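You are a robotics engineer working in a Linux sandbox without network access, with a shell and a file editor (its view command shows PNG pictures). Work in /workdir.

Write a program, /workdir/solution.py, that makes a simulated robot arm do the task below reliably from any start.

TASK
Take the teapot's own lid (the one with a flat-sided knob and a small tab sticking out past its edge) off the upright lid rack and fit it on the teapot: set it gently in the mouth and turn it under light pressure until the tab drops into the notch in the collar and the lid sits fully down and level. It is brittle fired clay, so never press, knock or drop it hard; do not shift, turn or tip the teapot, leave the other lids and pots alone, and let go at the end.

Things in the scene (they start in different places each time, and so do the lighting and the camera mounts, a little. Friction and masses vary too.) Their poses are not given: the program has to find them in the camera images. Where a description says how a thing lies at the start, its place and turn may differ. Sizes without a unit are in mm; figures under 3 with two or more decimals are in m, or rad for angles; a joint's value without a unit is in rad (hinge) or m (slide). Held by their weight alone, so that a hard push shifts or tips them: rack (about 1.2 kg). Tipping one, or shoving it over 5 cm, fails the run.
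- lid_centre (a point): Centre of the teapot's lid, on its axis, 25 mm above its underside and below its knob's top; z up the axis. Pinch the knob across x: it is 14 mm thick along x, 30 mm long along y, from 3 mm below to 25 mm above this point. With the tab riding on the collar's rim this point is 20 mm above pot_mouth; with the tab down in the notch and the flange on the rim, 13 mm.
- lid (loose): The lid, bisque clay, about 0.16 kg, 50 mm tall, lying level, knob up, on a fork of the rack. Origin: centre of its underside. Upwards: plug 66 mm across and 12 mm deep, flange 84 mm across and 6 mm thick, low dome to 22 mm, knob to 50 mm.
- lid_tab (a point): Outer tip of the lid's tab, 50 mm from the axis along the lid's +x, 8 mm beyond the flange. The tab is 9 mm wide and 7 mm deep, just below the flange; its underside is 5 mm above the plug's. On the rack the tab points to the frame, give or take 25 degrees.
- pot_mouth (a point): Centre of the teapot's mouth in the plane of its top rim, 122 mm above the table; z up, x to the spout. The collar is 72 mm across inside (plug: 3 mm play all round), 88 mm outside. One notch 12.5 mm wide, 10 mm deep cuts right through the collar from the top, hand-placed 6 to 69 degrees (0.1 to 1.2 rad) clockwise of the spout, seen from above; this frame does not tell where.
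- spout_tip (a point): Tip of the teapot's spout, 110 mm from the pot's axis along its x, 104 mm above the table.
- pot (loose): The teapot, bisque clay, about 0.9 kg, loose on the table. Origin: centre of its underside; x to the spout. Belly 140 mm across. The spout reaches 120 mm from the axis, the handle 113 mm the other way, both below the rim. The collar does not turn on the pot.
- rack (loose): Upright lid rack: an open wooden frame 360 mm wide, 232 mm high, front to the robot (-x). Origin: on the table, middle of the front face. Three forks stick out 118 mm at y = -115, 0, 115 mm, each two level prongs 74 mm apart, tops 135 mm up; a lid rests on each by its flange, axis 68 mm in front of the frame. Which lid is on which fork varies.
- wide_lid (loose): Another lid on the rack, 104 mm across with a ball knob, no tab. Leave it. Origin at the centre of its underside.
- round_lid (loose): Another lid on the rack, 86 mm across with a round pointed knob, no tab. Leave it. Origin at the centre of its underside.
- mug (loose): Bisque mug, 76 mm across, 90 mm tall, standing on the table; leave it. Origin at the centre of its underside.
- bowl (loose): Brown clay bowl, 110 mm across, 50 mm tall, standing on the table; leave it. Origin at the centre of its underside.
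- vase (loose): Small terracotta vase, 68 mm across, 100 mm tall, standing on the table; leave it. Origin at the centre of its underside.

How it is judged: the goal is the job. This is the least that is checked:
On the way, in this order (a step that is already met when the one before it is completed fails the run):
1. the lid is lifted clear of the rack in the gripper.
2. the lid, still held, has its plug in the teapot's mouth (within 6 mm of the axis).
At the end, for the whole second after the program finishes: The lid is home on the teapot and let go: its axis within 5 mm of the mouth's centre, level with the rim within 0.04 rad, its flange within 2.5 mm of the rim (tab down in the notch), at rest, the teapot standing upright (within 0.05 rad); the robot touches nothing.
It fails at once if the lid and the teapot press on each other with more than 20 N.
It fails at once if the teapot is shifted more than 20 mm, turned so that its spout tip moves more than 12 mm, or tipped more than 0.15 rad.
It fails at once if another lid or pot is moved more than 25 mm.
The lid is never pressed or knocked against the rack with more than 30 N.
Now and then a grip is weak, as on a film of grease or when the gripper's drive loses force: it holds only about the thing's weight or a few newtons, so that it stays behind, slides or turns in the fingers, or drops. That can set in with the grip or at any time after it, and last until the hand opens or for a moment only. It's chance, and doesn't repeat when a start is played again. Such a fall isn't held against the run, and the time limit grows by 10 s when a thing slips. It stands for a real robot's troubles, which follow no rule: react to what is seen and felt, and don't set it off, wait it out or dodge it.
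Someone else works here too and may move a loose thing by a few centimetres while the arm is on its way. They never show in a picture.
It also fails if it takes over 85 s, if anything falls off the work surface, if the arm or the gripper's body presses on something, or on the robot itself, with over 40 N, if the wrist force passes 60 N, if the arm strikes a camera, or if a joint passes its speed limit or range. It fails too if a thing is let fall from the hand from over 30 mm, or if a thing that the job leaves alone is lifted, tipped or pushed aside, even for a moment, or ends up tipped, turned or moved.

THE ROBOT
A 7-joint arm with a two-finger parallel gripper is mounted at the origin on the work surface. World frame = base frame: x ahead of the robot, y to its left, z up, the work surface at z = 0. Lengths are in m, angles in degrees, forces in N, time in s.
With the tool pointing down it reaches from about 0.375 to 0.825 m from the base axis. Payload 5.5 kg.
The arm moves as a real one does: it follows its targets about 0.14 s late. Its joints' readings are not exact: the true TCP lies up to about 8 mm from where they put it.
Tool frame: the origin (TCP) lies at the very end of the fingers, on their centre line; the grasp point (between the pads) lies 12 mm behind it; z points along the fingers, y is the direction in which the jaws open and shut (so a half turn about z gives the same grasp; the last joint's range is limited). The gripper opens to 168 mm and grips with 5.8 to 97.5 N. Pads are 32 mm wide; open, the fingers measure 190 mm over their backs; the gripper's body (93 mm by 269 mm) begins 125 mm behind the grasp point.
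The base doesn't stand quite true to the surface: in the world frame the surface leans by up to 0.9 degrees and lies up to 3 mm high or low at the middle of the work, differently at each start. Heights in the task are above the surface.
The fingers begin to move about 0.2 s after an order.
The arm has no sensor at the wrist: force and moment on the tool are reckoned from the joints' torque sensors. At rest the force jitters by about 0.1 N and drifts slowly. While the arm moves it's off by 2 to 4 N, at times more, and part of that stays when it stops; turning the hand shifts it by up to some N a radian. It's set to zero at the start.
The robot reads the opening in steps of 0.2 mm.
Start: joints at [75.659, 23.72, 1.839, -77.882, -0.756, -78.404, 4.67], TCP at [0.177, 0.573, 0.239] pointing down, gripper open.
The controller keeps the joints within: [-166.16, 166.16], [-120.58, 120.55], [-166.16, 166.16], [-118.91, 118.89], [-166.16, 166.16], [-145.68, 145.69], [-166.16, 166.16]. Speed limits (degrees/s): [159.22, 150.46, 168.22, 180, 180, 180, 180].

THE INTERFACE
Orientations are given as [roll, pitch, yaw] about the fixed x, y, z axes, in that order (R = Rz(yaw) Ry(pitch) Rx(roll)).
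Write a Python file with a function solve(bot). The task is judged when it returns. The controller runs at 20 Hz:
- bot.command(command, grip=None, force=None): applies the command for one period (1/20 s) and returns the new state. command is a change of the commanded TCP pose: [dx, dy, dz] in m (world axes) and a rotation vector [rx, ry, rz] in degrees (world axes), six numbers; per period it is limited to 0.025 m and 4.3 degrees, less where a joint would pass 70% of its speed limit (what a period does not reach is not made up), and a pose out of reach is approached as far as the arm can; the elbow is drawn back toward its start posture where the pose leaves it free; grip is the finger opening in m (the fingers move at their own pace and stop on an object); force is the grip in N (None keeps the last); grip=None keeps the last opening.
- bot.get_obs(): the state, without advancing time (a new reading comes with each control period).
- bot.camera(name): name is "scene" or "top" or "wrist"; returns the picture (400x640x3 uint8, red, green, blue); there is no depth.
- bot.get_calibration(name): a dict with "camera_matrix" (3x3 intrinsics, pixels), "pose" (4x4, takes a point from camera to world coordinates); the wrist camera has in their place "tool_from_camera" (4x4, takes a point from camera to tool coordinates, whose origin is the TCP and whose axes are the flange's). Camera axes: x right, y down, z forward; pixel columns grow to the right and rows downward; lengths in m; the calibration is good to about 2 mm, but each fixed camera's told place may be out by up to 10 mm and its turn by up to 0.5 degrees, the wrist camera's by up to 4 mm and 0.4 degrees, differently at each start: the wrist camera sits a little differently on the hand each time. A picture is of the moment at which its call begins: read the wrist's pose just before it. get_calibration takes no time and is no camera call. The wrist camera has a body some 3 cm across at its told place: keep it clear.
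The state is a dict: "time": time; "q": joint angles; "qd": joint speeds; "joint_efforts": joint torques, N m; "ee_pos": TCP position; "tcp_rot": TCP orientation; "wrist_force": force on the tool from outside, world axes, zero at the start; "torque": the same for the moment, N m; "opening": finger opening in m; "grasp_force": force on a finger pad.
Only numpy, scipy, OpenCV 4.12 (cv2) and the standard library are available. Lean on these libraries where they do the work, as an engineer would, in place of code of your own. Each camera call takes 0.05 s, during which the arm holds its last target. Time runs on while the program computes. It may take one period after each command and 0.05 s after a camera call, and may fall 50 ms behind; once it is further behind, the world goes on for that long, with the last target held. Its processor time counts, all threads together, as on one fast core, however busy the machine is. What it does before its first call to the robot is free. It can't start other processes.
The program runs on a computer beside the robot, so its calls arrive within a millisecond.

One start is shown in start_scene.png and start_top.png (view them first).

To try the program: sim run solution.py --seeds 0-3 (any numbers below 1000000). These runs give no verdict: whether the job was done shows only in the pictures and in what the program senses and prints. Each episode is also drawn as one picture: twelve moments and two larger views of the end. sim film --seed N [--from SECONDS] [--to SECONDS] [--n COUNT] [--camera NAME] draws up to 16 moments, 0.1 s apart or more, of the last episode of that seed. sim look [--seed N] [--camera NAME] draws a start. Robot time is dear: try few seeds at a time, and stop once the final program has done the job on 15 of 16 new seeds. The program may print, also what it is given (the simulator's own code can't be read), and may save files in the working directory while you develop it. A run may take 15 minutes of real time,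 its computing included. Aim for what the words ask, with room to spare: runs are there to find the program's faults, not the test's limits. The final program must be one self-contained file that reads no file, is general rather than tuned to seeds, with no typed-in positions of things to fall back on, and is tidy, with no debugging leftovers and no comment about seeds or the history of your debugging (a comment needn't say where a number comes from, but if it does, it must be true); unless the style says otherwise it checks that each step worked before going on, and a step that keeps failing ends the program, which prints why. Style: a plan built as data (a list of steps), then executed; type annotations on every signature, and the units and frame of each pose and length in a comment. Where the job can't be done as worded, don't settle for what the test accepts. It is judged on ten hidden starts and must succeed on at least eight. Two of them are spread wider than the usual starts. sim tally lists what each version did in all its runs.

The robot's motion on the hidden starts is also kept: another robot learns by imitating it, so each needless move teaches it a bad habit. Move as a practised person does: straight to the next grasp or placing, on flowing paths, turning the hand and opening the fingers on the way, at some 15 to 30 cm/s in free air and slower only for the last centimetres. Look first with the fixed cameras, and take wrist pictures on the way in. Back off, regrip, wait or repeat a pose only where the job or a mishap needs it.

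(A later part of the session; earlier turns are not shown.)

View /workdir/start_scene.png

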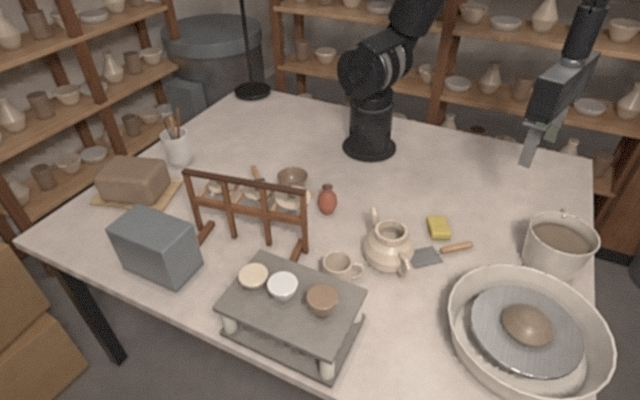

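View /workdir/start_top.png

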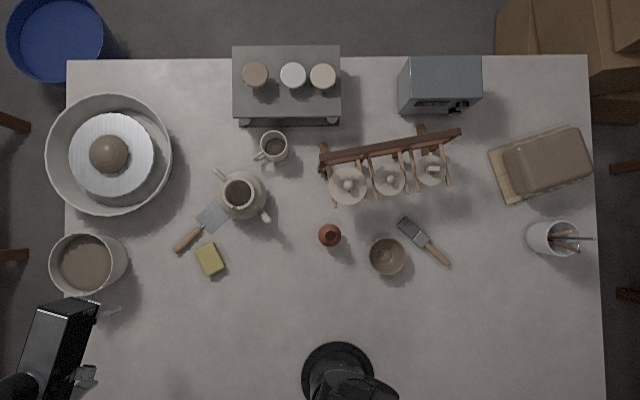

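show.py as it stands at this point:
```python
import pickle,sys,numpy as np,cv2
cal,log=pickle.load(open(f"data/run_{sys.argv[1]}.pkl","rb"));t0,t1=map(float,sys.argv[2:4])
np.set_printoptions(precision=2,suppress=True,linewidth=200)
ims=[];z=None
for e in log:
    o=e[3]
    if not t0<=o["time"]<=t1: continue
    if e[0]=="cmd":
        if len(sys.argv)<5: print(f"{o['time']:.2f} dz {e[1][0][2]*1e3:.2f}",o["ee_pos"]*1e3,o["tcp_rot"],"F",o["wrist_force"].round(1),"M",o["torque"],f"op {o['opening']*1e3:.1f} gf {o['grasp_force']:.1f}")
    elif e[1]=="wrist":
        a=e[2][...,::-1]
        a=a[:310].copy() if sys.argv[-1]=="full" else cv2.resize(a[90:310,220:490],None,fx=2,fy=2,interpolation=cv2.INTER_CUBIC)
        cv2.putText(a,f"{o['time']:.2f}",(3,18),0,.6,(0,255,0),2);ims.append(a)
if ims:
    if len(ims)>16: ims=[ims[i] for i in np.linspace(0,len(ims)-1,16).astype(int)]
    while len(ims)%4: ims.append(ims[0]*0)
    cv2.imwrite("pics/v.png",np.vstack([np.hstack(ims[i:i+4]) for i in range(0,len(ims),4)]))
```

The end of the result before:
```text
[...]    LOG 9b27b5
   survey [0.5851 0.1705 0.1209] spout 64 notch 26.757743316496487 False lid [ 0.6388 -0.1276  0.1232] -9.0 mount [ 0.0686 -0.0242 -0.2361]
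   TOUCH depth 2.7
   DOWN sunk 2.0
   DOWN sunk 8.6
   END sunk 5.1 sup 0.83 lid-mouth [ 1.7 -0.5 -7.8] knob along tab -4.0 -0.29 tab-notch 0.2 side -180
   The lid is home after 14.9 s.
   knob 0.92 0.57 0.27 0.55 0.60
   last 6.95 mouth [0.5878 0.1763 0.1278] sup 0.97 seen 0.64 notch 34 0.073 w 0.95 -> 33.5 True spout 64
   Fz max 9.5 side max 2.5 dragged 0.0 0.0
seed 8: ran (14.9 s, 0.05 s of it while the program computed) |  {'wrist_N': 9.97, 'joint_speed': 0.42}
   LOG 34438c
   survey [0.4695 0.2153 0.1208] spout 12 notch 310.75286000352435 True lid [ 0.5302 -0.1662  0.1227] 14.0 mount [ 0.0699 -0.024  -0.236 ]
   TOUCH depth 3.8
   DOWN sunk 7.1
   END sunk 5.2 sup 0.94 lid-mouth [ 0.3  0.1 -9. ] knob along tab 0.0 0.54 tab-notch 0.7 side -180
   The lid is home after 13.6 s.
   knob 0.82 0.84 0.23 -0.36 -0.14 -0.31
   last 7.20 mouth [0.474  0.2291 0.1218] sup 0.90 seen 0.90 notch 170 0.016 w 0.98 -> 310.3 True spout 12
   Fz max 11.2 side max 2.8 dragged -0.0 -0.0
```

```bash
cd /workdir; awk '/seed 4: ran/,/is home/' out.txt | grep -vE "dragged|belly" | cut -c1-140|awk '/TOUCH/{f=1} f||!/feel/||NR%3==0' ; awk '/seed 7: ran/,/is home/' out.txt | grep -vE "dragged" | cut -c1-140 |awk '/TOUCH/{f=1} f||!/feel/||NR%3==0'; python3 - <<'E'
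import pickle,numpy as np
cal,log=pickle.load(open("data/run_4c9258.pkl","rb"))
for e in log:
    if e[0]=="cmd" and np.linalg.norm(e[3]["wrist_force"])>8.5: print(round(e[3]["time"],2),e[3]["wrist_force"].round(1),e[3]["opening"],e[3]["ee_pos"].round(4))
E
python3 show.py 9b27b5 8.5 17 q
```

View /workdir/pics/v.png

```text
seed 4: ran (16.93 s, 0.08 s of it while the program computed)
  peaks (forces smoothed over 0.04 s; joint_speed as a share of its limit): {'wrist_N': 17.79, 'joint_speed': 0.5}
  printed:
    LOG 4c9258
    survey [0.5929 0.2803 0.1213] spout 232 notch 220.48694797136585 True lid [ 0.5005 -0.292   0.124 ] -29.000000000000004 mount [ 0.0697 -
    3.88 lid [ 0.5131 -0.294   0.1289] sup 0.93 seen 0.83 tab -33.0 knob 0.82
    4.08 lid [ 0.5122 -0.2935  0.1304] sup 0.93 seen 0.81 tab -33.4 knob 0.80
    4.28 lid [ 0.5122 -0.2932  0.1312] sup 0.87 seen 0.70 tab -33.6 knob -0.21
    4.48 lid [ 0.5122 -0.2931  0.1313] sup 0.89 seen 0.51 tab -34.6 knob -0.11
    4.68 lid [ 0.5123 -0.2934  0.1308] sup 0.86 seen 0.47 tab -27.6 knob 0.08
    5.53 held [-0.9  0.7 32.9] sup 0.93 open 0.0139 F 25.0
    5.73 held [-0.4  0.2 33.3] sup 0.88 open 0.0139 F 25.0
    5.93 held [-0.2 -0.  33.9] sup 0.76 open 0.0139 F 25.0
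    6.13 held [-0.2  0.1 33.2] sup 0.80 open 0.0139 F 25.0
    6.33 held [-0.2  0.  33.2] sup 0.83 open 0.0139 F 25.0
    6.53 held [-0.2 -0.1 31.7] sup 0.79 open 0.0139 F 25.0
    6.73 held [-0.2 -0.  31.5] sup 0.93 open 0.0139 F 25.0
    6.93 held [-0.1 -0.2 30.1] sup 0.90 open 0.0139 F 25.0
    7.13 held [-0.2 -0.2 30.8] sup 0.80 open 0.0139 F 25.0
    7.33 held [-0.2  0.  29.6] sup 0.95 open 0.0139 F 25.0
    7.33 mouth [0.6019 0.2835 0.1266] sup 0.94 seen 0.73 notch 224 0.298 w 0.23 -> 221.6 True spout 232
    7.53 held [-0.7  0.7 31.5] sup 0.83 open 0.0139 F 25.0
    7.53 mouth [0.6019 0.283  0.1281] sup 0.97 seen 1.00 notch 224 0.254 w 0.34 -> 222.4 True spout 232
    7.73 held [-0.4 -0.2 29.9] sup 0.78 open 0.0139 F 25.0
    7.73 mouth [0.6018 0.2833 0.1281] sup 0.97 seen 1.00 notch 224 0.260 w 0.49 -> 223.1 True spout 232
    7.93 held [-0.3  0.3 31. ] sup 0.88 open 0.0139 F 25.0
    7.93 mouth [0.6016 0.2835 0.1277] sup 0.92 seen 1.00 notch 224 0.181 w 0.66 -> 223.2 True spout 232
    8.13 held [-0.3  0.4 31.6] sup 0.90 open 0.0139 F 25.0
    8.13 mouth [0.6014 0.2835 0.1274] sup 0.92 seen 1.00 notch 223 0.084 w 0.82 -> 223.0 True spout 232
    8.33 held [-0.5  0.8 32.1] sup 0.79 open 0.0139 F 25.0
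    8.33 mouth [0.6012 0.2832 0.1278] sup 0.94 seen 0.57 notch 21 0.006 w 0.89 -> 223.0 True spout 232
    8.53 held [ 0.1 -0.  29.7] sup 0.83 open 0.0139 F 25.0
    8.73 held [-0.1 -0.1 29.6] sup 0.74 open 0.0139 F 25.0
    8.93 held [-1.5  0.8 32. ] sup 0.90 open 0.0139 F 25.0
    9.13 held [-1.4  0.8 32.2] sup 0.83 open 0.0139 F 25.0
    9.33 held [-1.4  0.6 31.4] sup 0.72 open 0.0139 F 25.0
    9.53 held [-0.1  0.  30.7] sup 0.69 open 0.0139 F 25.0
    9.73 held [-0.2  0.1 31.3] sup 0.78 open 0.0139 F 25.0
    9.83 held [-0.2  0.1 32.2] sup 0.88 open 0.0139 F 25.0
      feel 10.03 tgt -1.07 d -3.40 off [ 0.2 -0.2] tab 12.0 F [-1.2  0.7 -0.5]
    10.13 held [-0.1  0.1 31.5] sup 0.84 open 0.0139 F 25.0
      feel 10.33 tgt -0.27 d -0.46 off [-0.  -0.2] tab 12.0 F [-2.   0.3  0.7]
    10.43 held [-0.3  0.  31.9] sup 0.88 open 0.0139 F 25.0
      feel 10.63 tgt 0.28 d 2.29 off [-0.2 -0.3] tab 12.0 F [-0.7  0.2 -0. ]
    10.73 held [-0.2 -0.  31.4] sup 0.93 open 0.0139 F 25.0
      feel 10.93 tgt -0.46 d 2.83 off [ 0.2 -0.1] tab 12.0 F [-0.5  1.5 -0.5]
    11.03 held [-0.1  0.1 31.2] sup 0.91 open 0.0139 F 25.0
      feel 11.23 tgt -0.78 d 3.86 off [ 0.3 -0.1] tab 12.0 F [-0.5  0.5  0.4]
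    11.33 held [-0.1  0.  30.8] sup 0.88 open 0.0139 F 25.0
      feel 11.53 tgt -0.80 d 5.19 off [ 0.3 -0.1] tab 12.0 F [-0.3  0.5  0.2]
    11.63 held [-0.1  0.  30.8] sup 0.95 open 0.0139 F 25.0
      feel 11.83 tgt -0.81 d 6.51 off [ 0.3 -0.1] tab 12.0 F [ 1.7 -0.2 -0.3]
    TOUCH depth 7.0
    11.98 held [-0.2  0.2 31. ] sup 0.95 open 0.0139 F 25.0
      feel 12.08 tgt -0.36 d 6.90 off [ 0.4 -0.1] tab 12.0 F [ 1.4 -0.8  4.4]
      feel 12.13 tgt -0.25 d 6.85 off [ 0.5 -0.2] tab 11.8 F [ 1.7 -0.6  4.4]
      feel 12.18 tgt -0.18 d 6.85 off [ 0.5 -0.2] tab 11.5 F [2.6 0.4 3.4]
    12.18 held [-0.1  0.1 30.5] sup 0.95 open 0.0139 F 25.0
      feel 12.28 tgt -0.26 d 6.85 off [ 0.5 -0.2] tab 10.8 F [ 2.5 -1.2  3.7]
      feel 12.33 tgt -0.26 d 6.85 off [ 0.5 -0.2] tab 10.4 F [ 2.2 -0.6  5.4]
      feel 12.38 tgt -0.03 d 6.85 off [ 0.5 -0.2] tab 10.0 F [1.5 0.1 5.8]
    12.38 held [-0.   0.2 31. ] sup 0.93 open 0.0139 F 25.0
      feel 12.48 tgt 0.12 d 6.81 off [ 0.6 -0.5] tab 9.1 F [1.1 0.8 2.5]
      feel 12.53 tgt -0.26 d 6.77 off [ 0.7 -0.9] tab 8.6 F [1.5 0.2 1.9]
      feel 12.58 tgt -0.54 d 6.71 off [ 0.7 -1.4] tab 8.1 F [0.1 0.1 0.8]
    12.58 held [-0.2  0.1 31.2] sup 0.91 open 0.0139 F 25.0
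      feel 12.68 tgt -0.93 d 6.44 off [ 0.6 -1.9] tab 7.2 F [ 1.2 -0.7  0.2]
      feel 12.73 tgt -1.30 d 6.43 off [ 0.5 -1.7] tab 7.0 F [ 1.2 -1.  -0.2]
      feel 12.78 tgt -1.60 d 6.43 off [ 0.3 -1.4] tab 6.8 F [ 1.  -1.5  0.2]
    12.78 held [-0.1  0.  31.2] sup 0.86 open 0.0139 F 25.0
      feel 12.88 tgt -1.99 d 6.43 off [ 0.3 -1.3] tab 6.7 F [ 0.9 -0.9 -0.9]
      feel 12.93 tgt -2.12 d 6.51 off [ 0.5 -1.2] tab 6.6 F [-0.2 -1.3  0.8]
      feel 12.98 tgt -1.99 d 6.67 off [ 0.8 -1.1] tab 6.6 F [ 0.3 -1.8  3.6]
    12.98 held [-0.1  0.2 30.8] sup 0.88 open 0.0139 F 25.0
      feel 13.08 tgt -1.34 d 6.92 off [ 0.9 -0.8] tab 6.5 F [ 0.3 -2.5  7.4]
      feel 13.13 tgt -0.59 d 7.02 off [ 0.8 -0.4] tab 6.4 F [ 1.2 -1.8  8.4]
      feel 13.18 tgt -0.15 d 7.04 off [ 0.8 -0.2] tab 6.0 F [ 1.8 -1.8  8.7]
    13.18 held [-0.1  0.3 30.9] sup 0.85 open 0.0139 F 25.0
      feel 13.28 tgt 0.19 d 7.05 off [ 0.8 -0.2] tab 5.4 F [ 2.6 -0.9  7.7]
      feel 13.33 tgt 0.22 d 7.06 off [ 0.8 -0.2] tab 5.0 F [ 2.4 -0.8  6.8]
      feel 13.38 tgt 0.16 d 7.06 off [ 0.8 -0.2] tab 4.5 F [ 2.3 -1.1  5.5]
    13.38 held [-0.1  0.4 30.7] sup 0.90 open 0.0139 F 25.0
      feel 13.48 tgt 0.03 d 6.88 off [ 0.9 -0.2] tab 3.7 F [ 1.  -1.3  1.4]
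      feel 13.53 tgt -0.49 d 6.93 off [0.9 0.1] tab 3.3 F [ 0.7 -0.9 -1.4]
      feel 13.58 tgt -1.04 d 7.14 off [0.9 0.5] tab 2.9 F [ 1.5 -0.5 -0.2]
    13.58 held [-0.2  0.3 31. ] sup 0.90 open 0.0139 F 25.0
      feel 13.68 tgt -0.75 d 7.90 off [0.3 1. ] tab 2.3 F [ 1.1  1.1 -0.5]
      feel 13.73 tgt -0.79 d 8.12 off [0.3 0.8] tab 2.1 F [ 2.   0.  -0.9]
      feel 13.78 tgt -0.97 d 8.23 off [0.3 0.7] tab 2.0 F [ 1.3 -0.6 -1.2]
    13.78 held [-0.1  0.2 31.3] sup 0.88 open 0.0139 F 25.0
      feel 13.88 tgt -1.44 d 8.24 off [0.3 0.7] tab 1.9 F [ 1.7 -0.3 -1. ]
      feel 13.93 tgt -1.66 d 8.24 off [0.3 0.7] tab 1.8 F [ 1.4 -0.5 -0.8]
      feel 13.98 tgt -1.81 d 8.28 off [0.7 0.9] tab 1.8 F [ 2.  -0.4 -0.8]
    13.98 held [-0.2  0.3 31.3] sup 0.83 open 0.0139 F 25.0
      feel 14.08 tgt -1.70 d 8.99 off [0.4 0.8] tab 1.7 F [ 1.9 -1.4  0.3]
      feel 14.13 tgt -1.53 d 9.47 off [0.1 0.6] tab 1.7 F [ 1.2 -0.8 -0.1]
      feel 14.18 tgt -1.33 d 9.96 off [0.  0.5] tab 1.8 F [ 1.7 -0.6 -0.8]
      feel 14.23 tgt -1.14 d 10.45 off [-0.1  0.5] tab 1.8 F [ 1.3  0.3 -0.8]
      feel 14.28 tgt -0.88 d 10.92 off [-0.1  0.5] tab 1.8 F [ 1.4 -0.2 -1.3]
      feel 14.33 tgt -0.67 d 11.32 off [-0.1  0.4] tab 1.8 F [ 1.1 -0.2 -0.7]
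      feel 14.38 tgt -0.53 d 11.66 off [0.  0.2] tab 1.8 F [ 0.9  0.2 -0.1]
      feel 14.43 tgt -0.42 d 11.97 off [ 0.1 -0. ] tab 1.8 F [ 1.8  0.1 -0.6]
      feel 14.48 tgt -0.34 d 12.25 off [ 0.2 -0.2] tab 1.8 F [ 2.1  0.6 -0.7]
      feel 14.53 tgt -0.27 d 12.52 off [ 0.2 -0.3] tab 1.8 F [1.4 0.4 0.1]
      feel 14.58 tgt -0.21 d 12.79 off [ 0.3 -0.4] tab 1.8 F [ 1.6 -0.2  0.4]
      feel 14.63 tgt -0.18 d 13.01 off [ 0.2 -0.4] tab 1.8 F [0.9 0.  5.2]
    DOWN sunk 6.2
    END sunk 5.3 sup 0.94 lid-mouth [  0.5   0.6 -12.3] knob along tab 0.0 0.77 tab-notch 1.8 side -180
    The lid is home after 15.6 s.
seed 7: ran (16.3 s)
  peaks (forces smoothed over 0.04 s; joint_speed as a share of its limit): {'wrist_N': 8.19, 'joint_speed': 0.26}
  printed:
    LOG 9b27b5
    survey [0.5851 0.1705 0.1209] spout 64 notch 26.757743316496487 False lid [ 0.6388 -0.1276  0.1232] -9.0 mount [ 0.0686 -0.0242 -0.2361]
    1.80 mouth [0.5871 0.1781 0.1265] sup 0.90 seen 1.00 notch 33 0.287 w 0.20 -> 32.3 True spout 64
    2.00 mouth [0.5869 0.1783 0.1283] sup 0.96 seen 1.00 notch 33 0.216 w 0.31 -> 32.0 True spout 64
    2.20 mouth [0.5871 0.1779 0.129 ] sup 0.92 seen 1.00 notch 33 0.178 w 0.46 -> 32.1 True spout 64
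    2.40 mouth [0.5874 0.1773 0.1291] sup 0.94 seen 1.00 notch 33 0.120 w 0.62 -> 32.6 True spout 64
    2.60 mouth [0.5876 0.1766 0.1289] sup 0.96 seen 1.00 notch 34 0.101 w 0.75 -> 33.0 True spout 64
    2.80 mouth [0.5876 0.1759 0.1293] sup 1.00 seen 0.70 notch 187 0.020 w 0.79 -> 33.0 True spout 64
    3.60 lid [ 0.6439 -0.1257  0.1265] sup 0.93 seen 0.83 tab -9.0 knob 0.92
    3.80 lid [ 0.6437 -0.1258  0.1257] sup 0.98 seen 0.73 tab -10.0 knob 0.57
    4.00 lid [ 0.6435 -0.1257  0.126 ] sup 0.98 seen 0.69 tab -9.6 knob 0.27
    4.20 lid [ 0.6434 -0.1255  0.1266] sup 0.96 seen 0.57 tab -10.6 knob 0.55
    4.40 lid [ 0.6434 -0.1257  0.1254] sup 0.98 seen 0.48 tab -9.2 knob 0.60
    5.15 held [ 0.6 -0.1 26.4] sup 0.90 open 0.0139 F 24.9
    5.35 held [ 0.3  0.4 27.7] sup 0.90 open 0.0139 F 24.9
    5.55 held [ 0.7 -0.2 26.2] sup 0.84 open 0.0139 F 24.9
    5.75 held [-0.1  0.3 25.7] sup 0.93 open 0.0139 F 24.9
    5.95 held [-0.1  0.5 26.3] sup 0.93 open 0.0139 F 24.9
    6.15 held [-0.1  0.5 26.2] sup 0.91 open 0.0139 F 24.9
    6.35 held [ 0.7 -0.1 26.2] sup 0.97 open 0.0139 F 24.9
    6.35    belly [ 1.7  0.7 -0.4] sup 0.69 seen 0.40
    6.55 held [ 0.8 -0.1 26.3] sup 1.00 open 0.0139 F 24.9
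    6.55 mouth [0.5878 0.1755 0.1277] sup 0.88 seen 0.63 notch 188 0.016 w 0.84 -> 33.0 True spout 64
    6.75 held [ 0.7  0.  26.3] sup 0.97 open 0.0139 F 24.9
    6.75 mouth [0.588  0.1762 0.1271] sup 0.89 seen 1.00 notch 35 0.068 w 0.96 -> 33.4 True spout 64
    6.95 held [ 0.7 -0.1 26. ] sup 0.93 open 0.0139 F 24.9
    6.95 mouth [0.5878 0.1763 0.1278] sup 0.97 seen 0.64 notch 34 0.073 w 0.95 -> 33.5 True spout 64
    7.15 held [ 0.9 -0.2 26. ] sup 0.95 open 0.0139 F 24.9
    7.15    belly [-1.   2.4 -0. ] sup 0.83 seen 0.59
    7.35 held [ 0.7 -0.2 25.6] sup 0.80 open 0.0139 F 24.9
    7.35    belly [-1.1  2.3 -0. ] sup 0.83 seen 0.58
    7.55 held [ 0.8 -0.2 25.6] sup 0.78 open 0.0139 F 24.9
    7.55    belly [-1.1  2.   0.1] sup 0.78 seen 0.60
    7.75 held [ 0.9 -0.3 25.5] sup 0.81 open 0.0139 F 24.9
    7.75    belly [-1.1  1.5 -0.1] sup 0.71 seen 0.62
    7.95 held [ 0.9 -0.2 25.7] sup 0.75 open 0.0139 F 24.9
    7.95    belly [-0.9  1.8 -0. ] sup 0.77 seen 0.62
    8.15 held [ 0.9 -0.2 25.9] sup 0.83 open 0.0139 F 24.9
    8.15    belly [-1.1  1.4 -0.2] sup 0.79 seen 0.63
    8.35 held [ 0.7 -0.2 26. ] sup 0.85 open 0.0139 F 24.9
    8.35    belly [-0.9  1.3 -0.3] sup 0.79 seen 0.63
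    8.45 held [ 0.8 -0.2 26.4] sup 0.83 open 0.0139 F 24.9
    8.45    belly [-0.7  1.3 -0.1] sup 0.74 seen 0.63
      feel 8.60 tgt -1.63 d -4.63 off [0.3 0.1] tab -12.0 F [ 0.7 -0.7  1.5]
      feel 8.75 tgt -1.58 d -3.53 off [0.3 0.2] tab -12.0 F [0.2 0.3 0.4]
    8.75 held [ 0.6 -0.1 27.8] sup 0.88 open 0.0139 F 24.9
    8.75    belly [-0.6  1.5 -0.1] sup 0.72 seen 0.63
      feel 8.85 tgt -1.52 d -2.75 off [ 0.2 -0. ] tab -12.0 F [ 0.4  1.3 -0.8]
      feel 9.00 tgt -1.51 d -1.69 off [0.2 0.1] tab -12.0 F [-0.   2.4 -0.1]
    9.05 held [ 0.6 -0.1 28.1] sup 0.90 open 0.0139 F 24.9
    9.05    belly [-0.5  1.4 -0. ] sup 0.64 seen 0.64
      feel 9.25 tgt -1.54 d 0.03 off [ 0.3 -0. ] tab -12.0 F [-0.7  1.6 -0.3]
    9.35 held [ 0.6 -0.1 27.8] sup 0.95 open 0.0139 F 24.9
      feel 9.55 tgt -1.54 d 2.13 off [ 0.3 -0. ] tab -12.0 F [-1.1  1.3  0.7]
    TOUCH depth 2.7
    9.65 held [ 0.6 -0.2 27.5] sup 0.95 open 0.0139 F 25.0
      feel 9.75 tgt -0.16 d 2.72 off [ 0.2 -0.1] tab -11.9 F [-0.3  1.6  8.6]
      feel 9.80 tgt 0.52 d 2.71 off [ 0.2 -0.1] tab -11.8 F [ 0.7 -0.3  8.1]
      feel 9.85 tgt 0.79 d 2.71 off [ 0.2 -0.2] tab -11.4 F [ 0.8 -1.9  8.6]
    9.85 held [ 0.5 -0.1 27.8] sup 0.91 open 0.0139 F 25.0
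      feel 9.95 tgt 1.08 d 2.72 off [ 0.2 -0.2] tab -10.8 F [ 1.2 -0.9  8.9]
      feel 10.00 tgt 1.25 d 2.71 off [ 0.2 -0.2] tab -10.4 F [ 1.1 -0.3  8.7]
      feel 10.05 tgt 1.35 d 2.72 off [ 0.2 -0.2] tab -9.9 F [ 1.4 -0.5  8.7]
    10.05 held [ 0.6 -0.  27.1] sup 0.91 open 0.0139 F 25.0
      feel 10.15 tgt 1.54 d 2.74 off [0.2 0.1] tab -9.1 F [-0.1 -1.   7. ]
      feel 10.20 tgt 1.44 d 2.78 off [0.1 0.5] tab -8.7 F [-0.5 -2.2  6.6]
      feel 10.25 tgt 1.43 d 2.83 off [0. 1.] tab -8.2 F [-0.5 -1.1  8.4]
    10.25 held [ 0.7 -0.  26.7] sup 0.93 open 0.0139 F 25.0
      feel 10.35 tgt 1.80 d 3.27 off [0.2 1.3] tab -7.3 F [ 0.2 -2.3  8.9]
      feel 10.40 tgt 2.02 d 3.29 off [0.3 1.3] tab -6.9 F [-1.  -1.9  9.2]
      feel 10.45 tgt 2.22 d 3.31 off [0.4 1.2] tab -6.3 F [-0.8  0.   9.5]
    10.45 held [ 0.7 -0.1 26.9] sup 0.91 open 0.0139 F 25.0
      feel 10.55 tgt 2.53 d 3.64 off [0.6 1.4] tab -5.5 F [-0.5 -1.   8.6]
      feel 10.60 tgt 2.55 d 3.65 off [0.7 1.4] tab -5.1 F [-0.2 -1.4  8.2]
      feel 10.65 tgt 2.48 d 3.58 off [0.8 1.5] tab -4.6 F [-0.  -1.5  7. ]
    10.65 held [ 0.7 -0.1 26.8] sup 0.86 open 0.0139 F 25.0
      feel 10.75 tgt 2.28 d 3.54 off [1.  1.8] tab -3.7 F [-1.3 -1.2  1.5]
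      feel 10.80 tgt 1.42 d 3.40 off [0.8 1.8] tab -3.2 F [-0.8 -0.   1.1]
      feel 10.85 tgt 0.90 d 3.24 off [0.4 1.6] tab -2.7 F [-0.1  0.2  0.3]
    10.85 held [ 0.8 -0.2 26.6] sup 0.88 open 0.0139 F 24.9
      feel 10.95 tgt 0.30 d 2.94 off [0.2 1.2] tab -2.0 F [0.4 1.2 0. ]
      feel 11.00 tgt -0.19 d 2.76 off [0.3 0.8] tab -1.8 F [ 1.   1.9 -0.7]
      feel 11.05 tgt -0.64 d 2.66 off [0.3 0.6] tab -1.7 F [ 0.4  1.3 -0.8]
    11.05 held [ 0.6 -0.1 27.6] sup 0.90 open 0.0139 F 24.9
      feel 11.15 tgt -1.05 d 2.79 off [0.2 0.5] tab -1.6 F [ 0.4  0.9 -0.4]
      feel 11.20 tgt -1.18 d 2.84 off [0.1 0.5] tab -1.5 F [ 0.7  0.9 -0.3]
      feel 11.25 tgt -1.31 d 2.90 off [0.  0.5] tab -1.5 F [ 0.4  0.7 -0.7]
    11.25 held [ 0.6 -0.1 27.8] sup 0.93 open 0.0139 F 24.9
      feel 11.35 tgt -1.70 d 3.18 off [0.  0.3] tab -1.5 F [ 1.2  0.1 -0.6]
      feel 11.40 tgt -1.94 d 3.15 off [ 0.1 -0.2] tab -1.5 F [ 2.1 -0.6 -1.1]
      feel 11.45 tgt -2.23 d 3.12 off [ 0.1 -1.1] tab -1.6 F [ 1.1  0.1 -0.7]
    11.45 held [ 0.6 -0.1 28.2] sup 0.95 open 0.0139 F 24.9
      feel 11.55 tgt -2.32 d 3.41 off [ 0.2 -2.7] tab -1.6 F [ 1.2 -1.  -0.8]
      feel 11.60 tgt -2.35 d 3.38 off [ 0.3 -2.7] tab -1.6 F [ 1.3 -1.8 -0.6]
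      feel 11.65 tgt -2.31 d 3.42 off [ 0.5 -2.1] tab -1.6 F [ 1.5 -0.3  0.4]
    11.65 held [ 0.6 -0.  28. ] sup 0.90 open 0.0139 F 24.9
      feel 11.75 tgt -1.88 d 4.08 off [ 0.2 -1.1] tab -1.6 F [ 0.7 -0.8  2.7]
      feel 11.80 tgt -1.86 d 4.40 off [ 0.2 -1. ] tab -1.6 F [ 0.3 -1.3  5.6]
    DOWN sunk 2.0
      feel 11.90 tgt 0.48 d 4.88 off [ 0.  -0.9] tab -1.5 F [1.1 0.3 7. ]
      feel 11.95 tgt 0.97 d 4.89 off [-0.1 -0.8] tab -1.5 F [ 0.5 -0.4  5.3]
    11.95 held [ 0.5 -0.1 28.3] sup 0.91 open 0.0139 F 25.0
      feel 12.05 tgt 1.05 d 5.08 off [-0.2 -0.7] tab -1.2 F [ 1.4 -0.2  0.1]
      feel 12.10 tgt 0.43 d 5.11 off [-0.3 -0.5] tab -0.9 F [ 0.7 -0.3 -0.3]
      feel 12.15 tgt -0.05 d 5.12 off [-0.3 -0.6] tab -0.6 F [ 0.6 -0.5 -0.4]
    12.15 held [ 0.6 -0.2 28.2] sup 0.93 open 0.0139 F 24.9
      feel 12.25 tgt -0.58 d 5.11 off [-0.3 -0.6] tab -0.1 F [ 1.5 -0.7 -0.6]
      feel 12.30 tgt -0.94 d 5.04 off [-0.2 -0.5] tab 0.0 F [ 1.2 -0.7 -0.4]
      feel 12.35 tgt -1.15 d 5.04 off [-0.1 -0.5] tab 0.1 F [ 0.4 -0.7 -0.2]
    12.35 held [ 0.5 -0.2 28.3] sup 0.88 open 0.0139 F 24.9
      feel 12.45 tgt -1.14 d 5.43 off [-0.1 -0.5] tab 0.2 F [-0.5 -0.6  0.1]
      feel 12.50 tgt -1.03 d 5.69 off [-0.2 -0.5] tab 0.2 F [-0.8 -0.3  0.2]
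      feel 12.55 tgt -0.93 d 5.96 off [-0.3 -0.4] tab 0.3 F [-0.2  0.2 -0.3]
    12.55 held [ 0.6 -0.1 28.1] sup 0.90 open 0.0139 F 24.9
      feel 12.65 tgt -0.88 d 6.42 off [-0.7 -0.1] tab 0.3 F [0.5 1.7 0.6]
      feel 12.70 tgt -0.95 d 6.54 off [-0.8 -0.3] tab 0.3 F [0.8 1.5 0.6]
      feel 12.75 tgt -1.03 d 6.67 off [-0.7 -0.4] tab 0.3 F [0.9 2.  1. ]
      feel 12.80 tgt -1.09 d 6.81 off [-0.3 -0.3] tab 0.3 F [0.9 0.9 0.4]
      feel 12.85 tgt -1.13 d 6.97 off [-0.1 -0.3] tab 0.2 F [ 1.   1.3 -0.3]
      feel 12.90 tgt -1.15 d 7.15 off [ 0.  -0.3] tab 0.2 F [0.6 1.3 0.5]
      feel 12.95 tgt -1.17 d 7.33 off [ 0.1 -0.2] tab 0.2 F [0.  1.4 0.5]
      feel 13.00 tgt -1.19 d 7.51 off [ 0.3 -0.1] tab 0.2 F [-0.1  1.2  0.3]
      feel 13.05 tgt -1.21 d 7.69 off [ 0.4 -0.1] tab 0.2 F [-0.4  1.4  0.6]
      feel 13.10 tgt -1.24 d 7.86 off [ 0.4 -0. ] tab 0.2 F [-0.8  1.1  0.7]
      feel 13.15 tgt -1.27 d 8.03 off [ 0.5 -0. ] tab 0.2 F [-0.6  0.9  1. ]
      feel 13.20 tgt -1.30 d 8.20 off [0.6 0. ] tab 0.2 F [-0.   0.4  1.1]
      feel 13.25 tgt -1.33 d 8.36 off [0.7 0. ] tab 0.2 F [-0.   0.5  0.7]
      feel 13.30 tgt -1.37 d 8.53 off [0.8 0. ] tab 0.2 F [ 0.2 -0.   1.6]
      feel 13.35 tgt -1.41 d 8.69 off [0.8 0.1] tab 0.2 F [-0.3  0.2  1.1]
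      feel 13.40 tgt -1.44 d 8.86 off [0.9 0.1] tab 0.2 F [-0.5  0.2  1. ]
      feel 13.45 tgt -1.48 d 9.02 off [1.  0.1] tab 0.2 F [-0.2  0.1  1.5]
      feel 13.50 tgt -1.51 d 9.18 off [1.  0.1] tab 0.2 F [-0.   0.2  1.6]
      feel 13.55 tgt -1.55 d 9.34 off [1.1 0.2] tab 0.2 F [-0.  -0.   1.1]
      feel 13.60 tgt -1.59 d 9.50 off [1.1 0.2] tab 0.2 F [-0.  -0.1  0.9]
      feel 13.65 tgt -1.63 d 9.66 off [1.2 0.2] tab 0.2 F [-0.5 -0.   1.6]
      feel 13.70 tgt -1.67 d 9.82 off [1.3 0.3] tab 0.2 F [-0.5  0.   0.8]
      feel 13.75 tgt -1.72 d 9.98 off [1.3 0.3] tab 0.2 F [-1.   0.1  0.9]
      feel 13.80 tgt -1.76 d 10.14 off [1.4 0.3] tab 0.2 F [-0.6  0.2  1.2]
      feel 13.85 tgt -1.75 d 10.35 off [1.4 0.3] tab 0.2 F [-0.3  0.3  1.3]
      feel 13.90 tgt -1.64 d 10.66 off [1.2 0.3] tab 0.2 F [-1.1  0.2  0.5]
      feel 13.95 tgt -1.49 d 11.00 off [1.  0.1] tab 0.2 F [-0.8 -0.1  1.7]
      feel 14.00 tgt -1.50 d 11.19 off [1.  0.1] tab 0.2 F [-1.1  1.1  6.3]
    DOWN sunk 8.6
    END sunk 5.1 sup 0.83 lid-mouth [ 1.7 -0.5 -7.8] knob along tab -4.0 -0.29 tab-notch 0.2 side -180
    The lid is home after 14.9 s.
8.43 [ 4.6  7.6 -0.4] 0.013923000000000001 [0.5906 0.2633 0.2819]
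12.38 [3.6 5.7 5.4] 0.013923000000000001 [0.6017 0.2831 0.1523]
13.13 [3.3 3.7 7.9] 0.013923000000000001 [0.6019 0.2829 0.1519]
13.18 [3.9 3.8 8.3] 0.013923000000000001 [0.6019 0.283  0.1519]
13.28 [4.7 4.7 7.3] 0.013923000000000001 [0.6019 0.283  0.1519]
13.33 [4.5 4.8 6.4] 0.013923000000000001 [0.6019 0.283  0.1519]
14.68 [2.1 5.4 9.1] 0.013923000000000001 [0.6015 0.2829 0.1456]
14.73 [ 1.3  5.1 12.3] 0.013923000000000001 [0.6016 0.2829 0.1456]
14.78 [ 1.   4.5 14.2] 0.013923000000000001 [0.6017 0.2829 0.1456]
14.83 [ 0.   4.6 18. ] 0.013923000000000001 [0.6018 0.2829 0.1455]
14.88 [-0.4  4.6 20.5] 0.013923000000000001 [0.6018 0.2829 0.1455]
```

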